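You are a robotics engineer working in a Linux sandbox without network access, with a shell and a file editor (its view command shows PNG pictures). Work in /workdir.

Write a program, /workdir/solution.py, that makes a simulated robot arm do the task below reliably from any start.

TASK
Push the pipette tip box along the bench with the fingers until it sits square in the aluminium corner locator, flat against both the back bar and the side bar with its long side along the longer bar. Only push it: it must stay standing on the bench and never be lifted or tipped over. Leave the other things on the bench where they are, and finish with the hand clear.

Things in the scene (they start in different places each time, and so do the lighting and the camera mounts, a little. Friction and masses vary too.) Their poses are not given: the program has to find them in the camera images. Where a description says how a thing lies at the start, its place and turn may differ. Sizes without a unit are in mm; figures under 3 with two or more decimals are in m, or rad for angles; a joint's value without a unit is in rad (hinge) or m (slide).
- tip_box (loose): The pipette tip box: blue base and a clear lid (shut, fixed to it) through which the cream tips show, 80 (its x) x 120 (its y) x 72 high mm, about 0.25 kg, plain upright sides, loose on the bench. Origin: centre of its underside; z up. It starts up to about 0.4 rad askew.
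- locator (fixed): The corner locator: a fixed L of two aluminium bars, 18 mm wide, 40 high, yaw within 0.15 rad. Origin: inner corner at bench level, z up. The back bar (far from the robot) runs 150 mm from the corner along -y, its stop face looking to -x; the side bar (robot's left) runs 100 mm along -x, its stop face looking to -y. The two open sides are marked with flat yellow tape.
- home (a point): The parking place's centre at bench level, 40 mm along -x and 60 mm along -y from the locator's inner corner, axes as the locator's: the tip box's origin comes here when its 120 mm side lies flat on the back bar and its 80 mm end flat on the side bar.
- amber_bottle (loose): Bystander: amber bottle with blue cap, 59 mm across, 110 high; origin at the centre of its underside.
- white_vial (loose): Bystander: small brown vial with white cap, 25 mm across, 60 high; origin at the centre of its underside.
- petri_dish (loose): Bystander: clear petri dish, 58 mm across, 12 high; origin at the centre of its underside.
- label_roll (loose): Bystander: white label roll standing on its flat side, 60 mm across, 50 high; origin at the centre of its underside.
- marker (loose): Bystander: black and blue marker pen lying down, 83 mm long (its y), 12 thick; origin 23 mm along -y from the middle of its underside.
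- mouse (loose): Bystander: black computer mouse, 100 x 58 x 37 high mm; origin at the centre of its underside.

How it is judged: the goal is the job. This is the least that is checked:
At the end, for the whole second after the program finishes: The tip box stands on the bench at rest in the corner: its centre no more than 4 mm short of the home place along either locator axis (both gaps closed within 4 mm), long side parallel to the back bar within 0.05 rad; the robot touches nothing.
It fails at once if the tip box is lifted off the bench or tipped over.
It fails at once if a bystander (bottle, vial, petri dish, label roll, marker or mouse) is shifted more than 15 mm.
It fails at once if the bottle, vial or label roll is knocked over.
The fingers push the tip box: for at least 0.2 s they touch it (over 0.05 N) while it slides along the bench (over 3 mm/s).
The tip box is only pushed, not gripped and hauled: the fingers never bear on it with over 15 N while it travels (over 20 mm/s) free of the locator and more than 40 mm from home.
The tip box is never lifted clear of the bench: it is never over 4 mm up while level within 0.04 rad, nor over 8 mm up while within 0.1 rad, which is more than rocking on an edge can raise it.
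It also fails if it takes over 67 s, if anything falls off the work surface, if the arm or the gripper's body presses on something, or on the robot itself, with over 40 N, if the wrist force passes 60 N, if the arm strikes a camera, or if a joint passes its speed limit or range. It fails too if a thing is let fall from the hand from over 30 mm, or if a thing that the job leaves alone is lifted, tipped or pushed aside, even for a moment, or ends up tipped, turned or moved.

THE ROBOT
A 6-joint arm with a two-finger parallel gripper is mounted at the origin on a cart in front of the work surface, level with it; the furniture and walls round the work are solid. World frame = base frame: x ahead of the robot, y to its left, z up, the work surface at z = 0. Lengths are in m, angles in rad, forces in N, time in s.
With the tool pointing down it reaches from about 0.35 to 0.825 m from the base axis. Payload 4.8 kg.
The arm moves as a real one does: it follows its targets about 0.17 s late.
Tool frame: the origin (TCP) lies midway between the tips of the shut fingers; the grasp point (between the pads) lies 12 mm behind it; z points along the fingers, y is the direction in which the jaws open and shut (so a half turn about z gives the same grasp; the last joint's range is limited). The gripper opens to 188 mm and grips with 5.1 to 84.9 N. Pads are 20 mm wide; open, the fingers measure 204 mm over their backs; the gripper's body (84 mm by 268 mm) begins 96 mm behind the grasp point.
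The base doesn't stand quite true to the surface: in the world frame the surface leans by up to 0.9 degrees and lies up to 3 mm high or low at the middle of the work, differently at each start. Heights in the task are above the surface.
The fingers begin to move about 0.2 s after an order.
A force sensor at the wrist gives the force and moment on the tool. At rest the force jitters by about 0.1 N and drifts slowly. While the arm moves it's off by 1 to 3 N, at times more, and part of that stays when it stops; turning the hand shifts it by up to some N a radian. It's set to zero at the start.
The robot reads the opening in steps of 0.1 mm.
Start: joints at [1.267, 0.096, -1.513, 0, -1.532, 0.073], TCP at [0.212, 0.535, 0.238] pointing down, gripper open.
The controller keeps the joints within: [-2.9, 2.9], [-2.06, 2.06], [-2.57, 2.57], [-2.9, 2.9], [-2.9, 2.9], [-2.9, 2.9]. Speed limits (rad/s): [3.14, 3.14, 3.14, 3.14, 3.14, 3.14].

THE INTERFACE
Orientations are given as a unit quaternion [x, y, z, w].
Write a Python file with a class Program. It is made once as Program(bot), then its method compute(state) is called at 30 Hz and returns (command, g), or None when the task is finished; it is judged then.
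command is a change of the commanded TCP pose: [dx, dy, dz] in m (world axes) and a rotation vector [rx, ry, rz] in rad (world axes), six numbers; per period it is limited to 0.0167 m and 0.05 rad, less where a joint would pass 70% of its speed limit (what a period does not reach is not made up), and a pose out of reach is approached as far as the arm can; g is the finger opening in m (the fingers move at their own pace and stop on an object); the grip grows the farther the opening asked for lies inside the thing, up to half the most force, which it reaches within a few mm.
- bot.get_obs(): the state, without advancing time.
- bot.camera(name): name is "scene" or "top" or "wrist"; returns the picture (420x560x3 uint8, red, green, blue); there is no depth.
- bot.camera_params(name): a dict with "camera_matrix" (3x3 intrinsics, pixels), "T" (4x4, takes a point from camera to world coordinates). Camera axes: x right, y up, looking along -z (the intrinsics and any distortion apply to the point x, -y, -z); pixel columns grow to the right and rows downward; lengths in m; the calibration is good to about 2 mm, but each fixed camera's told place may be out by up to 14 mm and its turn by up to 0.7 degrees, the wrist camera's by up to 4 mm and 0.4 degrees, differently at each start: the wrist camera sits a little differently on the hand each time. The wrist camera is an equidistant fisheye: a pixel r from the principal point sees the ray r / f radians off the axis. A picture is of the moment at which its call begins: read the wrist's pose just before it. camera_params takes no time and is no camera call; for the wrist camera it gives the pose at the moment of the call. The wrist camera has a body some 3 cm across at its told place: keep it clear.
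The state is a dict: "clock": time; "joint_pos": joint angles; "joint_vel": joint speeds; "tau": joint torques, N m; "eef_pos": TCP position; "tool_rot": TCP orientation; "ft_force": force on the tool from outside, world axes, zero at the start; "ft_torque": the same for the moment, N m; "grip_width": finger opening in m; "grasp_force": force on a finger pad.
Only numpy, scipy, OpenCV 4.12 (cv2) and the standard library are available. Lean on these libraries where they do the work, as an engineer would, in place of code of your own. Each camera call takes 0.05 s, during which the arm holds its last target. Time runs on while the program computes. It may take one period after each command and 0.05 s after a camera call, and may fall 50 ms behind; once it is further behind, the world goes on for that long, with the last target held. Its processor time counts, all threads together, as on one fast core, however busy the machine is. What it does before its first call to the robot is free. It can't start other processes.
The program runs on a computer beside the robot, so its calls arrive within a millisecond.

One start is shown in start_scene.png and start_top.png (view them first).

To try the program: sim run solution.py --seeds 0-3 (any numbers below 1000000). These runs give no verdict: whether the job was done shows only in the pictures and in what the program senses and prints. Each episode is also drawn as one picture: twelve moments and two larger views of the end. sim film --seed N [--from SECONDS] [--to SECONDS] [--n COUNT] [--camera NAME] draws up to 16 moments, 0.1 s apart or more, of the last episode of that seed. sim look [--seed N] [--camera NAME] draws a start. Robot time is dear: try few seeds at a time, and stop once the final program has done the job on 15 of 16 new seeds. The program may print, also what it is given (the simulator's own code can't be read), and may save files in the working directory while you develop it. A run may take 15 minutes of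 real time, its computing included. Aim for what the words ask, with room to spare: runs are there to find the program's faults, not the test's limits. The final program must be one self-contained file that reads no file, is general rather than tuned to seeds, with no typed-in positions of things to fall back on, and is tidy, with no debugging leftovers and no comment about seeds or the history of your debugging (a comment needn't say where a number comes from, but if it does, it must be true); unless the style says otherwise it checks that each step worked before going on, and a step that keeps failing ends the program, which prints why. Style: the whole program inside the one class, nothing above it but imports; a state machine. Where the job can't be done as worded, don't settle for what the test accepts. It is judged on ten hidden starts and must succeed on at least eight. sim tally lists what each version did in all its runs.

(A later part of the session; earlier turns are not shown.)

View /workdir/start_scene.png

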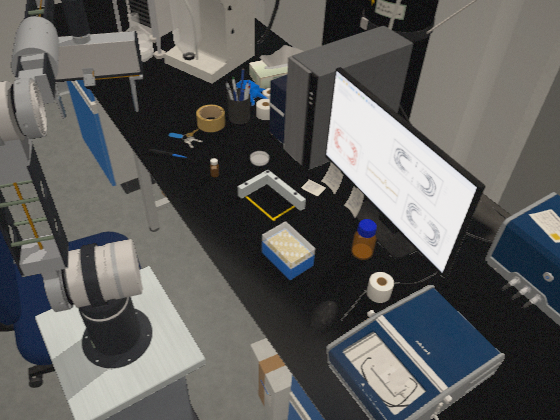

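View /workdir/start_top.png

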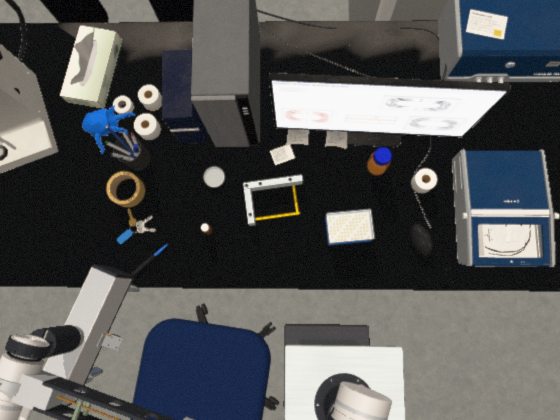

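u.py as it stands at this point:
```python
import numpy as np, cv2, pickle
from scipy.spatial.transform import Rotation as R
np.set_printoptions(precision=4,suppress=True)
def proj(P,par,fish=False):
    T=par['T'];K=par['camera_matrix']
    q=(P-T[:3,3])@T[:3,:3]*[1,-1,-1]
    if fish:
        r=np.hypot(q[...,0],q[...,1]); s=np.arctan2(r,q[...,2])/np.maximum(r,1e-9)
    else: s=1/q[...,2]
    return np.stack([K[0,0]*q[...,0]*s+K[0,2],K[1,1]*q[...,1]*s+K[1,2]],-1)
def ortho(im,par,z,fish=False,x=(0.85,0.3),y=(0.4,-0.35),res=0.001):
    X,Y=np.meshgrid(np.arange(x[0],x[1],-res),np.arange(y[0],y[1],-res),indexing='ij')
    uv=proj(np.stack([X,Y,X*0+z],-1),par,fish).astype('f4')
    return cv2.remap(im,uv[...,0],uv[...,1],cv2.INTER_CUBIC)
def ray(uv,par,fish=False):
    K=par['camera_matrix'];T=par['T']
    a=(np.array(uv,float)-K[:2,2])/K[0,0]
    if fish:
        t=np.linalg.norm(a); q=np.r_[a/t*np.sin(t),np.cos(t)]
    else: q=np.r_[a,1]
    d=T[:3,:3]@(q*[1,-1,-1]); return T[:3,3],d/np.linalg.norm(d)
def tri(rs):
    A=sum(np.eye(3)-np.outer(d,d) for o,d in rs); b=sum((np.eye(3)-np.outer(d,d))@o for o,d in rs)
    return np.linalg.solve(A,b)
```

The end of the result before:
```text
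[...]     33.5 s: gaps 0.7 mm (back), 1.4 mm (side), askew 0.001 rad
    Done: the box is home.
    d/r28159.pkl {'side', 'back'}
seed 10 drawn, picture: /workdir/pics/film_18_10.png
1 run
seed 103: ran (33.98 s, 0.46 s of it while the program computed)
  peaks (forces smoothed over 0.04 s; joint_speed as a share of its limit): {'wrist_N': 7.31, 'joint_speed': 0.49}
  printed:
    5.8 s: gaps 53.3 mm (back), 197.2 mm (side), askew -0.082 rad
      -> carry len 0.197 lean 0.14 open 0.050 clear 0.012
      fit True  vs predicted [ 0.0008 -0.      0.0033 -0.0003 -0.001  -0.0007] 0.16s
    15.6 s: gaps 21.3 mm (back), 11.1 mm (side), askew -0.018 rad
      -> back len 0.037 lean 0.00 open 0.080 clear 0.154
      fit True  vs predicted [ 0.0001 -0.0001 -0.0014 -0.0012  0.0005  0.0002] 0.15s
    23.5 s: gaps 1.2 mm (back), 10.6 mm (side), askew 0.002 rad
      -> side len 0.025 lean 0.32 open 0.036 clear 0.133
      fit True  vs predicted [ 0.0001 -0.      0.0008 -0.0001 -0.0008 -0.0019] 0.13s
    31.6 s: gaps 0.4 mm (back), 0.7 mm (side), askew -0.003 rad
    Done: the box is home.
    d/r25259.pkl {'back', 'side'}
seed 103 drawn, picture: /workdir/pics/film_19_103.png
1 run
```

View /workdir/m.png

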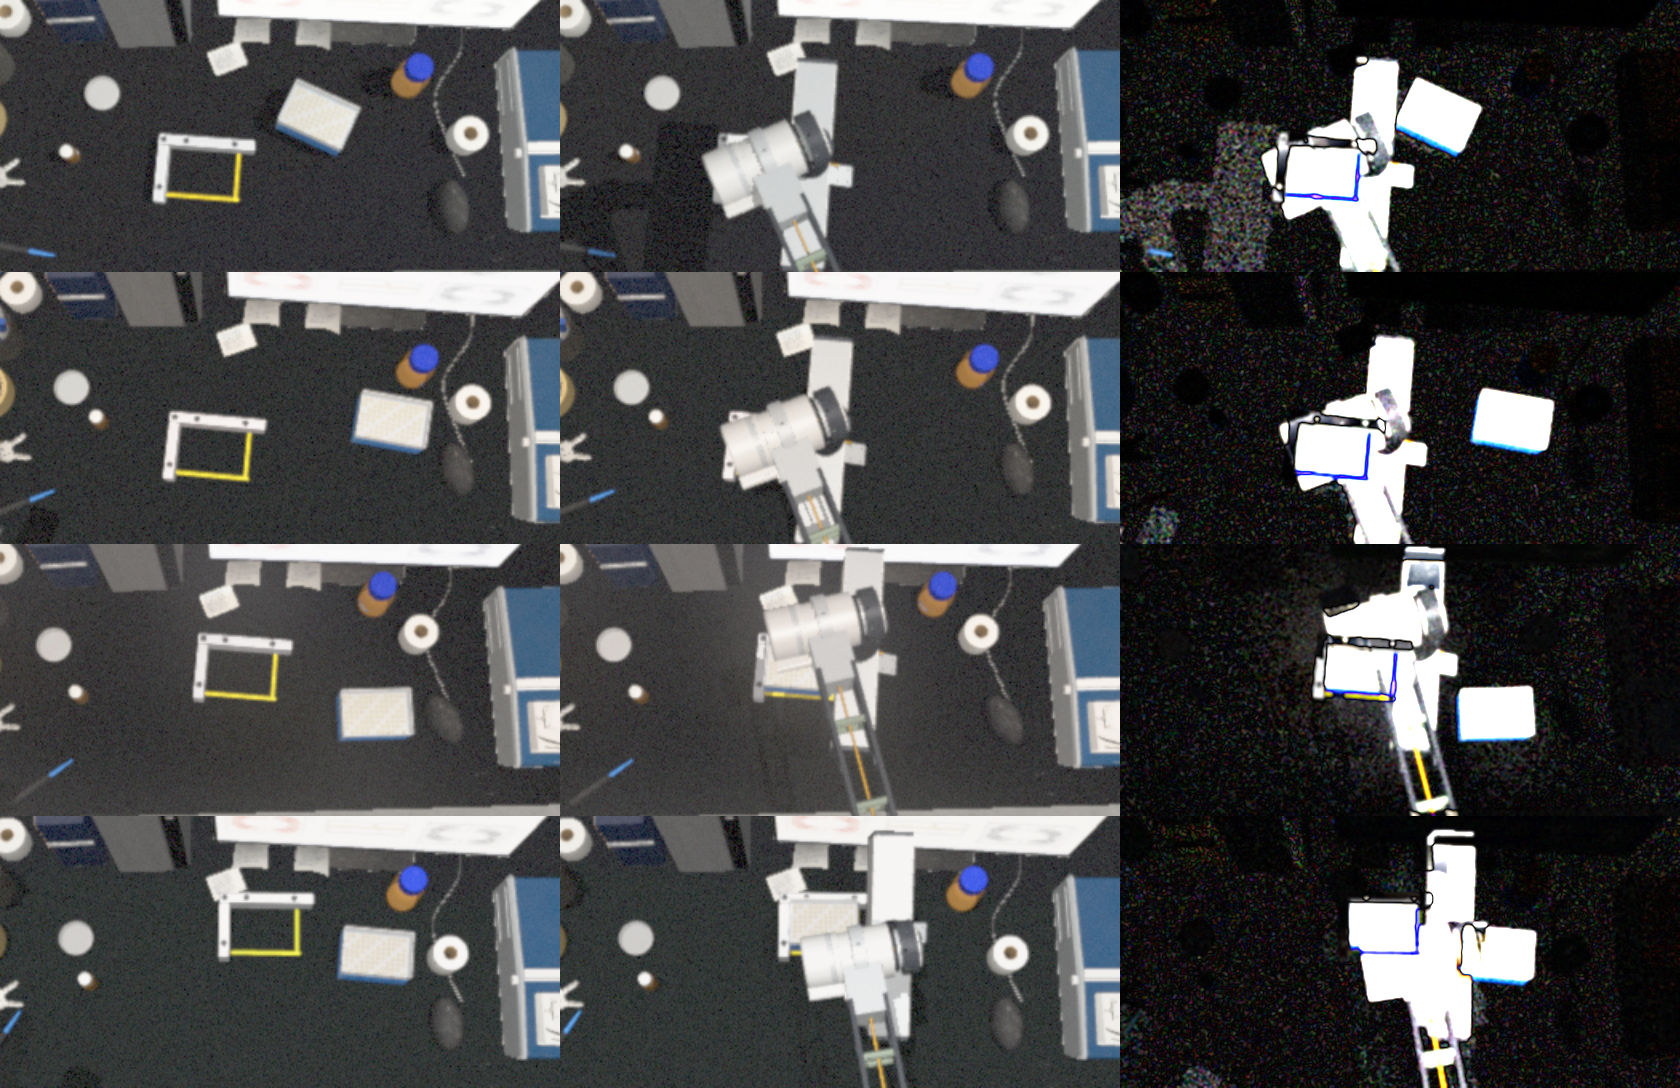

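```bash
cd /workdir; python3 -c "
from u import *
d=pickle.load(open('d/w2902.pkl','rb'))[2]
for a in ((303,200),(305,208)):
  print(R.from_quat(d['st']['tool_rot']).inv().apply(tri([ray(a,d['scene'][1]),ray((368,197),d['top'][1])])-d['st']['eef_pos']))"; awk 'length>120' solution.py; cat solution.py | sed -n 1,400p
```

```text
[-0.0415 -0.0056 -0.1339]
[-0.0459 -0.0015 -0.1086]
        layers = [(self.whiteness(view) * self.outside(view, ["locator"]), 0.072, self.in_rectangles(self.SOLIDS["box"]))]
from types import SimpleNamespace

import cv2
import numpy as np
from scipy.optimize import least_squares
from scipy.spatial.transform import Rotation


class Program:
    """Pushes the tip box into the corner locator.

    FIND -> SURVEY -> PLAN -> APPROACH -> PUSH -> RETREAT -> INSPECT -> PLAN ... -> PARK

    The top camera finds everything roughly and the wrist camera then measures box and locator.
    Each round makes one stroke, chosen from where the box is seen to be:
      carry  two fingers on the box's end steer it to just short of the corner;
      back   two fingers on its long side push it on to the back bar;
      side   two fingers on its end push it along the back bar on to the side bar;
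      shove  one pad shifts it first, where the stroke that is due has no clear way.
    Every state is a generator that yields commands and returns the next state.
    A planar pose is (x, y, yaw); strokes are planned in the locator's frame.
    """

    # Things: solids are (low corner, high corner) in the thing's own frame.
    HALF = np.array([0.040, 0.060])
    HOME = np.array([-0.040, -0.060])
    SOLIDS = {
        "box": [((-0.040, -0.060, 0), (0.040, 0.060, 0.072))],
        "locator": [((0, -0.150, 0), (0.018, 0.018, 0.040)), ((-0.100, 0, 0), (0, 0.018, 0.040))],
    }
    TAPE = [((-0.087, -0.127), (-0.081, 0)), ((-0.087, -0.127), (0, -0.121))]

    # The part of the bench that is searched: the arm's reach ahead of it.
    WORK_CENTRE, WORK_SIZE = (0.55, 0.05), (0.6, 1.0)

    # Hand, in the tool frame.
    FINGER_HALF = np.array([0.010, 0.004])
    BODY_IN_VIEW = 0.26      # the gripper's body fills the wrist picture from this angle below its centre
    HAND_EXTREMES = np.array([(x, y, z) for x in (-0.042, 0.042) for y in (-0.134, 0.134) for z in (-0.2, -0.108)]
                             + [(0.097, y, -0.203) for y in (-0.012, 0.022)])
    MAX_OPENING = 0.188
    X_LIMIT = 0.705          # no part of the hand goes beyond this: the monitor and computer stand behind it

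    # Motion.
    DT = 1 / 30
    HOVER = 0.140            # fingertip height that clears the tallest bystander
    TIP_HEIGHT = 0.022       # low enough not to tip the box, high enough for the finger shanks to miss its lid
    STANDOFF = 0.007         # finger to box while the hand comes down
    ACCELERATION = 0.7
    PUSH_SPEED = 0.050
    CREEP_SPEED = 0.006
    CREEP_ZONE = 0.004       # creeping starts this far before a bar is expected
    OVERTRAVEL = 0.008       # and is given up this far after
    SEAT_FORCE = 5.0
    JAM_FORCE = 10.0

    # Planning.
    STEP = 0.002
    LANE_GAP = 0.015         # gap to the back bar that a carry aims for
    STOP_GAP = 0.010         # gap to the side bar at which a carry ends
    OPENING = {"carry": 0.050, "back": 0.080, "side": 0.036}
    MAX_LEAN = {"carry": 0.48, "back": 0.0, "side": 0.56}
    TURN_RADIUS = {"carry": 0.170, "back": 0.045, "shove": 0.300}
    GOOD_CLEARANCE = 0.006
    MIN_CLEARANCE = 0.002
    GAP_TOLERANCE = 0.0025
    YAW_TOLERANCE = 0.02
    MAX_STROKES = 7
    MAX_RETRIES = 2
    LAST_STROKE_TIME = 54.0

    # Estimate: wrist camera shift and turn, bench height and lean, edge blur, locator, box.
    CAMERA, BENCH, BLUR = slice(0, 6), slice(6, 9), 9
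    POSE = {"locator": slice(10, 13), "box": slice(13, 16)}
    SURVEY_SIGMA = np.array([.003] * 3 + [.005] * 3 + [.002, .01, .01, .4] + [.05, .05, .3] * 2)
    INSPECT_SIGMA = np.array([1e-4] * 6 + [5e-4, 1e-4, 1e-4, .1] + [.001, .001, .004, .05, .05, .3])

    def __init__(self, bot):
        self.bot = bot
        self.obs = None
        self.pos = self.rot = None       # where the hand has been told to be
        self.opening = self.MAX_OPENING
        self.est = np.zeros(16)
        self.box_from_top = None
        self.bystanders = None           # discs (x, y, radius), world frame
        self.stroke = None
        self.strokes_made = 0
        self.seated = set()              # bars the box has been felt to bear on
        self.retries = {}
        self.machine = self.run()

    def compute(self, state):
        self.obs = state
        return next(self.machine, None)

    # ------------------------------------------------------------------ states

    def run(self):
        self.pos = np.array(self.obs["eef_pos"])
        self.rot = Rotation.from_quat(self.obs["tool_rot"])
        state = self.state_find
        while state is not None:
            state = yield from state()

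    def stop(self, why):
        print(f"Failed: {why}")
        return self.state_park

    def retry(self, why, state):
        self.retries[why] = self.retries.get(why, 0) + 1
        if self.retries[why] > self.MAX_RETRIES:
            return self.stop(why)
        print(f"Trying again: {why}")
        return state

    def state_find(self):
        """Find box, locator and bystanders in the top picture."""
        view = self.take_view("top")
        yield self.hold()
        area = self.WORK_CENTRE, self.WORK_SIZE
        if not (self.find_locator(view, *area) and self.find_box(view, *area)):
            return self.retry("box or locator not found in the top picture", self.state_find)
        self.bystanders = self.find_bystanders(view)
        self.box_from_top = self.pose("box")[:2]
        return self.state_survey

    def state_survey(self):
        """Measure box and locator from two hand headings, which also calibrates the wrist camera."""
        locator, box = self.pose("locator"), self.pose("box")
        middle = (box[:2] + self.to_world(locator, self.HOME)) / 2
        yield from self.move([max(locator[0], box[0] + 0.04) - 0.14, middle[1], self.HOVER + 0.04], self.down(0))
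        views = [self.take_view("wrist")]
        # The locator is fixed, so it is only sought before the first stroke, while its tape still shows.
        has_locator = self.strokes_made > 0 or self.find_locator(views[0], locator[:2], (0.42, 0.42))
        if not (has_locator and self.find_box(views[0], box[:2], (0.3, 0.3))):
            return self.retry("box or locator not found in the wrist picture", self.state_survey)
        box = self.pose("box")
        yield from self.move([box[0], box[1] - 0.02, self.HOVER], self.down(np.pi / 2))
        views.append(self.take_view("wrist"))
        if not self.fit(views, self.SURVEY_SIGMA):
            return self.retry("the outlines of box and locator do not fit the pictures", self.state_survey)
        if self.strokes_made == 0:      # the top camera misplaces the bystanders as much as it did the box
            self.bystanders[:, :2] += self.pose("box")[:2] - self.box_from_top
        return self.state_plan

    def state_plan(self):
        """Finish if the box is home; otherwise choose the next stroke."""
        yield self.hold()
        box = self.box_in_locator()
        gaps = self.HOME - box[:2]
        print(f"{self.obs['clock']:.1f} s: gaps {gaps[0] * 1e3:.1f} mm (back), {gaps[1] * 1e3:.1f} mm (side), "
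              f"askew {box[2]:.3f} rad")
        if self.stroke_due(box) is None:
            print("Done: the box is home.")
            return self.state_park
        if self.strokes_made >= self.MAX_STROKES or self.obs["clock"] > self.LAST_STROKE_TIME:
            return self.stop("the box is not home and there are no strokes or no time left")
        self.stroke = self.choose_stroke(box)
        if self.stroke is None:
            return self.stop("no stroke has a clear way")
        return self.state_approach

    def state_approach(self):
        """Bring the fingers down beside the box."""
        pos, rot = self.stroke.positions[0], self.stroke.rotations[0]
        self.opening = self.stroke.opening
        self.strokes_made += 1
        yield from self.move([pos[0], pos[1], self.HOVER], rot)
        for _ in range(60):
            if abs(self.obs["grip_width"] - self.opening) < 0.002:
                break
            yield self.hold()
        else:
            return self.retry("the fingers did not reach their opening", self.state_plan)
        if not (yield from self.move(pos, rot, speed=0.09, guarded=True)):
            yield from self.rise()
            return self.retry("the fingers met something on the way down", self.state_survey)
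        return self.state_push

    def state_push(self):
        """Follow the stroke; one that ends on a bar creeps until the bar is felt."""
        stroke = self.stroke
        rest = self.obs["ft_force"].copy()
        sliding = np.zeros(3)
        end = stroke.travel[-1]
        creep_from = end - self.OVERTRAVEL - self.CREEP_ZONE if stroke.seats else end
        travel, speed, felt = 0.0, 0.0, False
        while travel < end:
            force = self.obs["ft_force"] - rest
            if travel < creep_from:
                sliding += 0.05 * (force - sliding)
            felt = stroke.seats and (sliding - force) @ stroke.direction > self.SEAT_FORCE
            if felt or np.linalg.norm(force) > self.JAM_FORCE:
                break
            braking = self.CREEP_SPEED + 2.0 * max(creep_from - travel, 0)
            speed = min(speed + 0.1 * self.DT, braking, self.PUSH_SPEED)
            travel = min(travel + speed * self.DT, end)
            yield self.command(*self.stroke_pose(travel))
        if not felt and travel >= end:
            yield from self.wait(0.4)
        stroke.reached = travel
        self.seated = self.seated | {stroke.kind} if felt else set()
        return self.state_retreat

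    def state_retreat(self):
        """Back off the box, then rise."""
        stroke = self.stroke
        box = [np.interp(stroke.reached, stroke.travel, column) for column in stroke.path.T]
        if stroke.seats:
            box[:2] = np.minimum(box[:2], self.HOME)
        locator = self.pose("locator")
        self.est[self.POSE["box"]] = np.r_[self.to_world(locator, box[:2]), locator[2] + box[2]]
        # Rising while still touching would drag the box's edge up, so wait until the hand has really backed off.
        start, touch = self.pos.copy(), np.array(self.obs["eef_pos"])
        for tick in range(1, 46):
            if tick > 8 and (touch - self.obs["eef_pos"]) @ stroke.direction > 0.6 * self.STANDOFF:
                break
            yield self.command(start - min(0.0015 * tick, 0.012) * stroke.direction, self.rot)
        else:
            print("Failed: the hand cannot back off the box")
            return None
        yield from self.rise()
        return self.state_inspect

    def state_inspect(self):
        """Measure where the stroke has left the box."""
        view = self.take_view("wrist")
        yield self.hold()
        if not self.fit([view], self.INSPECT_SIGMA):
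            return self.retry("the box is not where the stroke should have left it", self.state_survey)
        return self.state_plan

    def state_park(self):
        """Leave the hand well above the bench and back from the work."""
        yield from self.move(self.pos + [-0.04, 0, 0.05], self.rot)
        return None

    # ------------------------------------------------------------------ motion

    @staticmethod
    def down(yaw, lean=0.0):
        """Fingers down, tool x at this yaw, and the hand leaning about tool x to the left."""
        return Rotation.from_euler("ZX", np.stack(np.broadcast_arrays(yaw, np.pi - lean), axis=-1))

    def overreach(self, pos, rot):
        """How far the hand would pass X_LIMIT at one pose or at each of several."""
        return pos[..., 0] + (rot.as_matrix()[..., 0, :] @ self.HAND_EXTREMES.T).max(axis=-1) - self.X_LIMIT

    def hold(self):
        return np.zeros(6), self.opening

    def wait(self, seconds):
        for _ in range(round(seconds / self.DT)):
            yield self.hold()

    def command(self, pos, rot):
        change = np.r_[pos - self.pos, (rot * self.rot.inv()).as_rotvec()]
        self.pos, self.rot = pos, rot
        return change, self.opening

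    def move(self, goal, rot, speed=0.22, guarded=False):
        """Go smoothly to a pose, inside X_LIMIT, and settle. False if a guarded move meets something."""
        start, start_rot, rest = self.pos, self.rot, self.obs["ft_force"].copy()
        shift, turn = np.asarray(goal) - start, (rot * start_rot.inv()).as_rotvec()
        distance = np.linalg.norm(shift)
        duration = max(distance / speed, np.pi * np.sqrt(distance / 2 / self.ACCELERATION),
                       np.linalg.norm(turn) / 0.85, 0.4)
        for share in (1 - np.cos(np.linspace(0, np.pi, int(duration / self.DT) + 2)[1:])) / 2:
            if guarded and np.linalg.norm(self.obs["ft_force"] - rest) > self.JAM_FORCE:
                return False
            pos, rot = start + share * shift, Rotation.from_rotvec(share * turn) * start_rot
            if not guarded:
                pos[0] -= max(self.overreach(pos, rot), 0) * min(5 * share, 1)
            yield self.command(pos, rot)
        yield from self.wait(0.3)
        for _ in range(20):
            if np.abs(self.obs["joint_vel"]).max() < 0.006:
                break
            yield self.hold()
        # Commands are changes, so starting the next move from the measured pose takes out any steady error.
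        self.pos, self.rot = np.array(self.obs["eef_pos"]), Rotation.from_quat(self.obs["tool_rot"])
        return True

    def rise(self):
        yield from self.move([self.pos[0], self.pos[1], self.HOVER], self.rot, speed=0.15)

    def stroke_pose(self, travel):
        stroke = self.stroke
        pos = np.array([np.interp(travel, stroke.travel, column) for column in stroke.positions.T])
        return pos, self.down(np.interp(travel, stroke.travel, stroke.yaws), stroke.lean)

    # ------------------------------------------------------------------ planning

    @staticmethod
    def to_world(pose, point):
        """A planar point of the frame `pose` in the frame around it (arrays of either broadcast)."""
        pose, point = np.asarray(pose), np.asarray(point)
        c, s, x, y = np.cos(pose[..., 2]), np.sin(pose[..., 2]), point[..., 0], point[..., 1]
        return np.stack([pose[..., 0] + c * x - s * y, pose[..., 1] + s * x + c * y], axis=-1)

    @staticmethod
    def to_local(pose, point):
        c, s = np.cos(pose[..., 2]), np.sin(pose[..., 2])
        x, y = point[..., 0] - pose[..., 0], point[..., 1] - pose[..., 1]
        return np.stack([c * x + s * y, c * y - s * x], axis=-1)

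    def pose(self, name):
        return self.est[self.POSE[name]].copy()

    def box_in_locator(self):
        locator, box = self.pose("locator"), self.pose("box")
        return np.r_[self.to_local(locator, box[:2]), box[2] - locator[2]]

    def stroke_due(self, box):
        back_gap, side_gap = self.HOME - box[:2]
        if side_gap > 0.040:
            return "carry"
        if back_gap > self.GAP_TOLERANCE or abs(box[2]) > self.YAW_TOLERANCE or "back" not in self.seated:
            return "back"
        if side_gap > self.GAP_TOLERANCE or "side" not in self.seated:
            return "side"
        return None

    def choose_stroke(self, box):
        """The stroke that is due or, if its way is not clear, the shortest shove that clears it."""
        best = self.plan_stroke(box)
        best_score = min(best.clearance, self.GOOD_CLEARANCE)
        shoves = ((length, face, slant) for length in np.arange(0.02, 0.165, 0.01)
                  for face in (np.pi, np.pi / 2, -np.pi / 2, 0) for slant in (0, 0.12, -0.12))
        # A shove is less exact than a two-finger stroke, so it has to leave more room.
        for length, face, slant in shoves:
            if best_score >= self.GOOD_CLEARANCE:
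                break
            shove = self.plan_shove(box, face, slant, length)
            if shove.clearance > best_score:
                score = min(shove.clearance, self.plan_stroke(shove.path[-1]).clearance - 0.008)
                if score > best_score:
                    best, best_score = shove, score
        return best if best_score >= self.MIN_CLEARANCE else None

    def roll_out(self, box, heading, radius, wanted_yaw, arrived):
        """Box poses as it moves along `heading` (own frame), turning to wanted_yaw no tighter than radius."""
        path = [tuple(box)]
        while len(path) < 2 or not arrived(*path[-1], (len(path) - 1) * self.STEP) and len(path) < 300:
            x, y, yaw = path[-1]
            yaw += min(max(wanted_yaw(x, y) - yaw, -self.STEP / radius), self.STEP / radius)
            path.append((x + self.STEP * np.cos(yaw + heading), y + self.STEP * np.sin(yaw + heading), yaw))
        return np.array(path)

    def bar_points(self, index):
        """Points round one of the locator's bars, as discs of no radius."""
        (x0, y0, _), (x1, y1, _) = self.SOLIDS["locator"][index]
        return np.array([(x, y, 0) for x in np.linspace(x0, x1, round((x1 - x0) / 0.018) + 1)
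                         for y in np.linspace(y0, y1, round((y1 - y0) / 0.018) + 1)])

    def plan_stroke(self, box):
        kind = self.stroke_due(box)
        if kind == "carry":
            radius = self.TURN_RADIUS[kind]

            def wanted_yaw(x, y):
                error = x - (self.HOME[0] - self.LANE_GAP)
                room = max(self.HOME[1] - self.STOP_GAP - y, 0) / radius
                return np.sign(error) * min(abs(error) / 0.05, room, 0.45 if error > 0 else 0.2)

            def arrived(x, y, yaw, travel):
                return y + self.HALF @ np.abs([np.sin(yaw), np.cos(yaw)]) > -self.STOP_GAP

            path = self.roll_out(box, np.pi / 2, radius, wanted_yaw, arrived)
            stroke = self.two_finger_stroke(kind, path, np.pi / 2, self.bar_points(0))
            if path[-1, 0] > self.HOME[0]:      # it would end behind the back bar
                stroke.clearance = -1.0
            return stroke
        if kind == "back":
            path = self.roll_out(box, 0, self.TURN_RADIUS[kind], lambda x, y: 0,
                                 lambda x, y, yaw, travel: x > self.HOME[0] + self.OVERTRAVEL)
            # Only the side bar's free end can catch the box, and a narrow miss is enough.
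            tip = self.SOLIDS["locator"][1][0][0]
            bars = [(tip, 0, -0.004), (tip, 0.018, -0.004)] if box[0] + self.HALF[0] < tip + 0.005 else []
            return self.two_finger_stroke(kind, path, 0, bars)
        # A slight slant keeps the box on the back bar while it slides along it.
        travel = np.arange(0, max(self.HOME[1] - box[1], 0) + self.OVERTRAVEL + self.STEP / 2, self.STEP)
        path = np.c_[box[0] + 0.08 * travel, box[1] + travel, 0 * travel]
        return self.two_finger_stroke("side", path, np.pi / 2, [])

    def two_finger_stroke(self, kind, path, face, bars):
        """Both fingers' edges push; on the box's end the hand leans back as far as X_LIMIT asks."""
        direction = np.array([np.cos(face), np.sin(face)])
        contact = -direction * (np.abs(direction) @ self.HALF + self.FINGER_HALF[0])
        if kind == "side":      # off centre, to keep the fingers away from the back bar
            contact[0] -= 0.004
        opening = self.OPENING[kind]
        for lean in np.linspace(0, self.MAX_LEAN[kind], 8):
            stroke = self.make_stroke(kind, path, direction, contact, face, opening, lean, bars)
            if stroke.in_reach:
                break
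        return stroke

    def plan_shove(self, box, face, slant, length):
        """The open jaws straddle the box and one pad pushes; they open as far as X_LIMIT asks."""
```

```bash
cd /workdir; python3 - <<'E'
s=open('solution.py').read()
a='''        layers = [(self.whiteness(view) * self.outside(view, ["locator"]), 0.072, self.in_rectangles(self.SOLIDS["box"]))]
'''
assert a in s
s=s.replace(a,'''        white = self.whiteness(view) * self.outside(view, ["locator"])
        layers = [(white, 0.072, self.in_rectangles(self.SOLIDS["box"]))]
''')
open('solution.py','w').write(s)
E
sim run solution.py --seeds 5000-5007 | tee f1.txt
```

```text
seed 5000: ran (33.7 s, 0.47 s of it while the program computed)
  peaks (forces smoothed over 0.04 s; joint_speed as a share of its limit): {'wrist_N': 8.81, 'joint_speed': 0.49}
  printed:
    5.4 s: gaps 5.8 mm (back), 193.5 mm (side), askew -0.035 rad
    15.1 s: gaps 14.6 mm (back), 11.2 mm (side), askew 0.002 rad
    23.2 s: gaps 0.9 mm (back), 9.1 mm (side), askew 0.002 rad
    31.4 s: gaps 1.0 mm (back), 1.3 mm (side), askew 0.001 rad
    Done: the box is home.
seed 5001: ran (34.51 s, 0.34 s of it while the program computed)
  peaks (forces smoothed over 0.04 s; joint_speed as a share of its limit): {'wrist_N': 7.8, 'joint_speed': 0.5}
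  printed:
    5.5 s: gaps -25.9 mm (back), 240.9 mm (side), askew -0.095 rad
    16.3 s: gaps 15.0 mm (back), 8.9 mm (side), askew -0.001 rad
    23.8 s: gaps 0.8 mm (back), 8.7 mm (side), askew -0.001 rad
    32.2 s: gaps 1.1 mm (back), 1.3 mm (side), askew 0.000 rad
    Done: the box is home.
seed 5002: ran (35.73 s, 0.5 s of it while the program computed)
  peaks (forces smoothed over 0.04 s; joint_speed as a share of its limit): {'wrist_N': 8.69, 'joint_speed': 0.51}
  printed:
    5.7 s: gaps 22.7 mm (back), 281.9 mm (side), askew -0.216 rad
    17.3 s: gaps 16.5 mm (back), 9.0 mm (side), askew 0.001 rad
    25.1 s: gaps 0.7 mm (back), 9.9 mm (side), askew 0.001 rad
    33.4 s: gaps 1.0 mm (back), 1.1 mm (side), askew -0.000 rad
    Done: the box is home.
seed 5003: ran (33.06 s, 0.33 s of it while the program computed)
  peaks (forces smoothed over 0.04 s; joint_speed as a share of its limit): {'wrist_N': 8.71, 'joint_speed': 0.48}
  printed:
    5.6 s: gaps 77.4 mm (back), 81.5 mm (side), askew 0.394 rad
    13.1 s: gaps 88.7 mm (back), 10.2 mm (side), askew -0.014 rad
    22.5 s: gaps 1.0 mm (back), 8.8 mm (side), askew 0.001 rad
    30.8 s: gaps 1.2 mm (back), 1.0 mm (side), askew 0.000 rad
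    Done: the box is home.
seed 5004: ran (33.98 s, 0.34 s of it while the program computed)
  peaks (forces smoothed over 0.04 s; joint_speed as a share of its limit): {'wrist_N': 7.89, 'joint_speed': 0.49}
  printed:
    5.5 s: gaps 57.9 mm (back), 201.4 mm (side), askew -0.090 rad
    15.4 s: gaps 25.8 mm (back), 8.4 mm (side), askew -0.001 rad
    23.5 s: gaps 1.1 mm (back), 8.7 mm (side), askew 0.003 rad
    31.7 s: gaps 1.2 mm (back), 0.8 mm (side), askew -0.000 rad
    Done: the box is home.
seed 5005: ran (40.58 s, 0.39 s of it while the program computed)
  peaks (forces smoothed over 0.04 s; joint_speed as a share of its limit): {'wrist_N': 7.81, 'joint_speed': 0.5}
  printed:
    5.4 s: gaps 0.9 mm (back), 229.0 mm (side), askew -0.308 rad
    11.6 s: gaps 19.0 mm (back), 223.4 mm (side), askew -0.242 rad
    21.9 s: gaps 16.7 mm (back), 9.5 mm (side), askew -0.001 rad
    30.0 s: gaps 0.5 mm (back), 9.9 mm (side), askew 0.000 rad
    38.3 s: gaps 0.7 mm (back), 0.7 mm (side), askew -0.000 rad
    Done: the box is home.
seed 5006: ran (35.13 s, 0.37 s of it while the program computed)
  peaks (forces smoothed over 0.04 s; joint_speed as a share of its limit): {'wrist_N': 8.5, 'joint_speed': 0.5}
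  printed:
    5.5 s: gaps 84.5 mm (back), 238.5 mm (side), askew 0.129 rad
    16.2 s: gaps 50.6 mm (back), 9.4 mm (side), askew -0.012 rad
    24.6 s: gaps 0.7 mm (back), 9.1 mm (side), askew 0.002 rad
    32.8 s: gaps 1.1 mm (back), 1.0 mm (side), askew -0.000 rad
    Done: the box is home.
seed 5007: ran (31.82 s, 0.39 s of it while the program computed)
  peaks (forces smoothed over 0.04 s; joint_speed as a share of its limit): {'wrist_N': 8.68, 'joint_speed': 0.47}
  printed:
    5.4 s: gaps 44.5 mm (back), 86.2 mm (side), askew -0.197 rad
    13.1 s: gaps 32.4 mm (back), 9.8 mm (side), askew -0.008 rad
    21.4 s: gaps 0.8 mm (back), 11.3 mm (side), askew 0.003 rad
    29.5 s: gaps 1.0 mm (back), 1.2 mm (side), askew 0.001 rad
    Done: the box is home.
seed 5000 drawn, picture: /workdir/pics/film_29_5000.png
seed 5001 drawn, picture: /workdir/pics/film_29_5001.png
seed 5002 drawn, picture: /workdir/pics/film_29_5002.png
seed 5003 drawn, picture: /workdir/pics/film_29_5003.png
seed 5004 drawn, picture: /workdir/pics/film_29_5004.png
seed 5005 drawn, picture: /workdir/pics/film_29_5005.png
seed 5006 drawn, picture: /workdir/pics/film_29_5006.png
seed 5007 drawn, picture: /workdir/pics/film_29_5007.png
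8 run
```

```bash
cd /workdir; sim run solution.py --seeds 5008-5015 > f2.txt; grep -v drawn f2.txt | grep -v printed; python3 - <<'E'
import cv2,numpy as np,glob
o=[]
for s in range(5000,5016):
    im=cv2.imread(glob.glob(f'pics/film_*_{s}.png')[0]); a=im[700:980,170:450].copy(); cv2.putText(a,str(s),(2,14),0,.5,(0,255,0)); o.append(np.hstack([a,im[700:980,760:1120]]))
o+=[o[0]*0]*2
cv2.imwrite('m.png',np.vstack([np.hstack(o[i:i+3]) for i in range(0,18,3)]))
E
sim tally | tail -20
```

View /workdir/m.png

```text
seed 5008: ran (38.2 s, 0.43 s of it while the program computed)
  peaks (forces smoothed over 0.04 s; joint_speed as a share of its limit): {'wrist_N': 8.25, 'joint_speed': 0.5}
    6.0 s: gaps 210.5 mm (back), 252.4 mm (side), askew -0.175 rad
    16.9 s: gaps 165.4 mm (back), 9.8 mm (side), askew -0.007 rad
    27.8 s: gaps 0.9 mm (back), 9.6 mm (side), askew 0.001 rad
    35.9 s: gaps 1.0 mm (back), 0.5 mm (side), askew 0.007 rad
    Done: the box is home.
seed 5009: ran (33.6 s, 0.37 s of it while the program computed)
  peaks (forces smoothed over 0.04 s; joint_speed as a share of its limit): {'wrist_N': 8.35, 'joint_speed': 0.48}
    5.8 s: gaps 87.9 mm (back), 106.6 mm (side), askew 0.104 rad
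    13.6 s: gaps 78.0 mm (back), 10.6 mm (side), askew -0.006 rad
    22.9 s: gaps 0.8 mm (back), 10.3 mm (side), askew 0.001 rad
    31.3 s: gaps 1.1 mm (back), 1.3 mm (side), askew 0.000 rad
    Done: the box is home.
seed 5010: ran (34.48 s, 0.42 s of it while the program computed)
  peaks (forces smoothed over 0.04 s; joint_speed as a share of its limit): {'wrist_N': 7.38, 'joint_speed': 0.48}
    5.6 s: gaps 76.2 mm (back), 197.0 mm (side), askew 0.061 rad
    15.4 s: gaps 46.9 mm (back), 10.1 mm (side), askew -0.021 rad
    24.2 s: gaps 0.8 mm (back), 10.2 mm (side), askew 0.003 rad
    32.1 s: gaps 1.1 mm (back), 1.0 mm (side), askew -0.001 rad
    Done: the box is home.
seed 5011: ran (41.18 s, 0.63 s of it while the program computed)
  peaks (forces smoothed over 0.04 s; joint_speed as a share of its limit): {'wrist_N': 8.72, 'joint_speed': 0.5}
    5.7 s: gaps -51.9 mm (back), 226.6 mm (side), askew 0.196 rad
    12.6 s: gaps 6.6 mm (back), 234.3 mm (side), askew 0.003 rad
    23.1 s: gaps 16.3 mm (back), 8.1 mm (side), askew -0.004 rad
    30.8 s: gaps 0.7 mm (back), 9.4 mm (side), askew 0.001 rad
    38.9 s: gaps 0.9 mm (back), 0.4 mm (side), askew -0.002 rad
    Done: the box is home.
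seed 5012: ran (35.82 s, 0.38 s of it while the program computed)
  peaks (forces smoothed over 0.04 s; joint_speed as a share of its limit): {'wrist_N': 7.71, 'joint_speed': 0.5}
    6.0 s: gaps 79.0 mm (back), 250.0 mm (side), askew 0.174 rad
    16.7 s: gaps 46.3 mm (back), 10.2 mm (side), askew -0.011 rad
    25.1 s: gaps 0.9 mm (back), 10.3 mm (side), askew 0.003 rad
    33.5 s: gaps 0.9 mm (back), 1.1 mm (side), askew 0.000 rad
    Done: the box is home.
seed 5013: ran (35.33 s, 0.37 s of it while the program computed)
  peaks (forces smoothed over 0.04 s; joint_speed as a share of its limit): {'wrist_N': 7.72, 'joint_speed': 0.5}
    5.7 s: gaps 70.7 mm (back), 295.0 mm (side), askew 0.082 rad
    17.4 s: gaps 24.5 mm (back), 10.2 mm (side), askew -0.012 rad
    25.3 s: gaps 0.5 mm (back), 9.9 mm (side), askew 0.001 rad
    33.0 s: gaps 1.0 mm (back), 0.5 mm (side), askew -0.001 rad
    Done: the box is home.
seed 5014: ran (36.47 s, 0.5 s of it while the program computed)
  peaks (forces smoothed over 0.04 s; joint_speed as a share of its limit): {'wrist_N': 7.45, 'joint_speed': 0.51}
    5.8 s: gaps 36.1 mm (back), 310.5 mm (side), askew -0.064 rad
    17.6 s: gaps 15.7 mm (back), 10.3 mm (side), askew -0.008 rad
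    25.8 s: gaps -0.4 mm (back), 11.2 mm (side), askew 0.003 rad
    34.1 s: gaps 0.1 mm (back), 0.3 mm (side), askew -0.003 rad
    Done: the box is home.
seed 5015: ran (34.75 s, 0.28 s of it while the program computed)
  peaks (forces smoothed over 0.04 s; joint_speed as a share of its limit): {'wrist_N': 7.89, 'joint_speed': 0.49}
    5.8 s: gaps 90.6 mm (back), 214.7 mm (side), askew -0.201 rad
    15.7 s: gaps 52.9 mm (back), 10.3 mm (side), askew -0.019 rad
    24.3 s: gaps 0.8 mm (back), 9.5 mm (side), askew 0.002 rad
    32.5 s: gaps 0.9 mm (back), 1.2 mm (side), askew -0.001 rad
    Done: the box is home.
8 run
version 1, grab.py: 6 runs, on seeds 1-6; peak wrist force 2 N, highest fall 0 mm, largest shift of a thing to be left alone 0 mm
version 2, grab2.py: 2 runs, on seeds 1-2; peak wrist force 5 N, highest fall 0 mm, largest shift of a thing to be left alone 0 mm
version 3, dbg.py: 1 runs, on seeds 2; peak wrist force 10 N, highest fall 0 mm, largest shift of a thing to be left alone 0 mm
version 4, dbg.py: 2 runs, on seeds 29,86; peak wrist force 10 N, highest fall 0 mm, largest shift of a thing to be left alone 0 mm
version 5, fault.py: 1 runs, on seeds 35; peak wrist force 10 N, highest fall 0 mm, largest shift of a thing to be left alone 0 mm
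version 6, dbg.py: 5 runs, on seeds 23,47,65,72,75; peak wrist force 10 N, highest fall 0 mm, largest shift of a thing to be left alone 0 mm
version 7, dbg.py: 4 runs, on seeds 10,29,65,103; peak wrist force 10 N, highest fall 0 mm, largest shift of a thing to be left alone 0 mm
version 8, solution.py as it stands: 16 runs, on seeds 5000-5015; peak wrist force 9 N, highest fall 0 mm, largest shift of a thing to be left alone 0 mm
```

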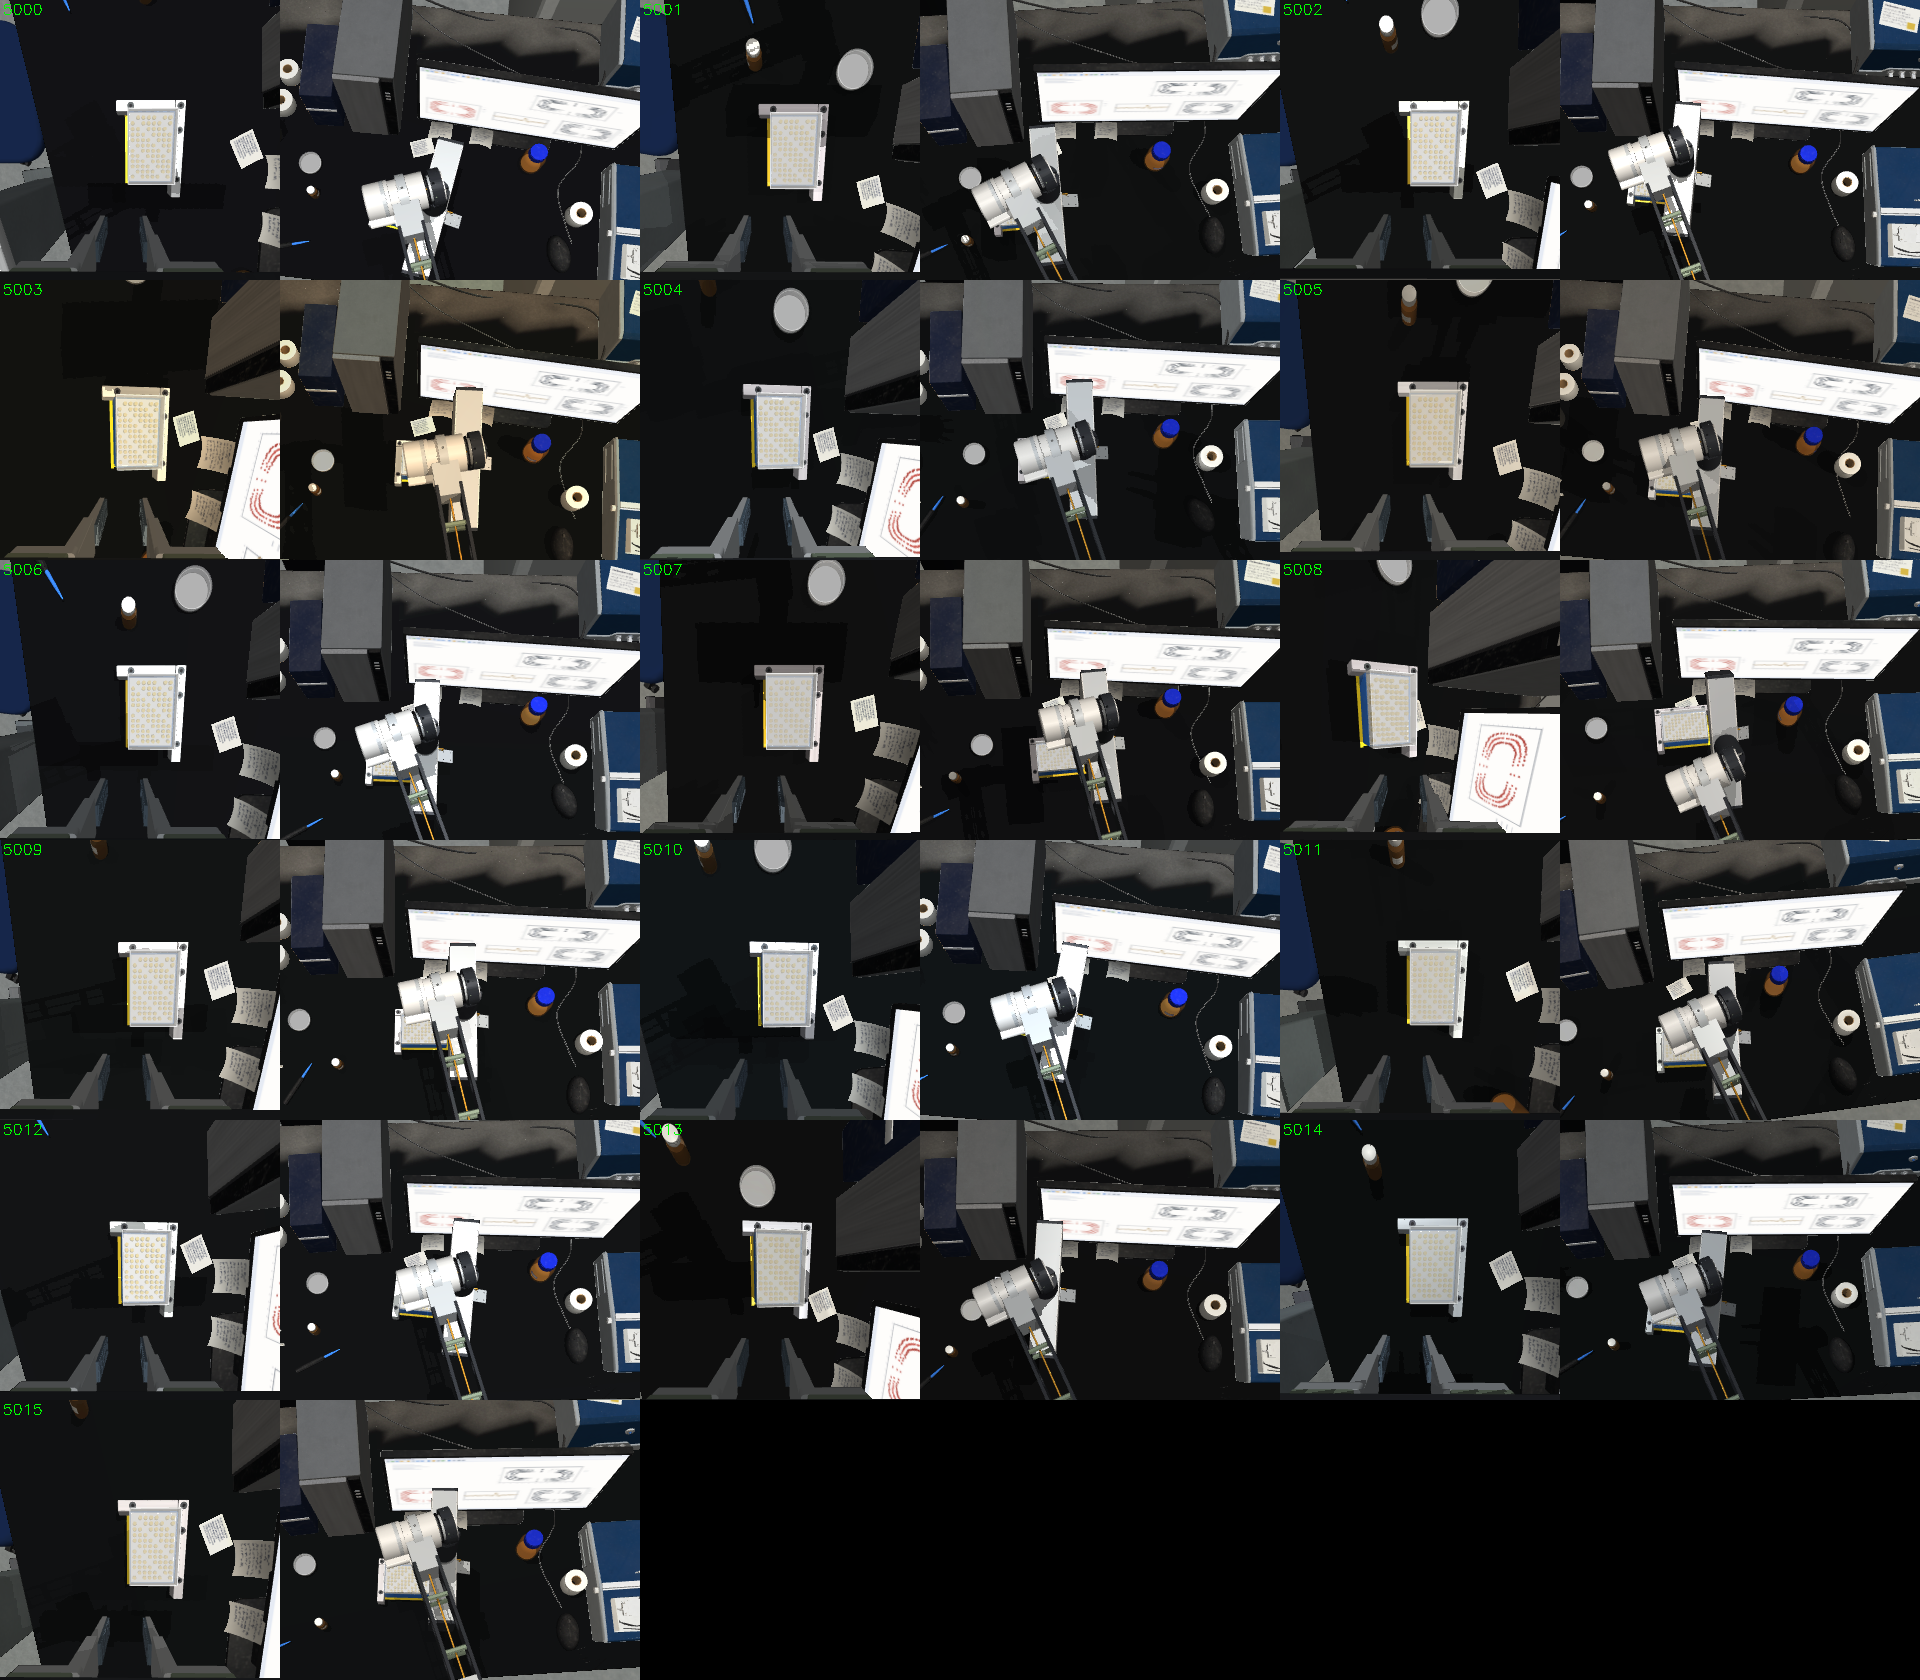

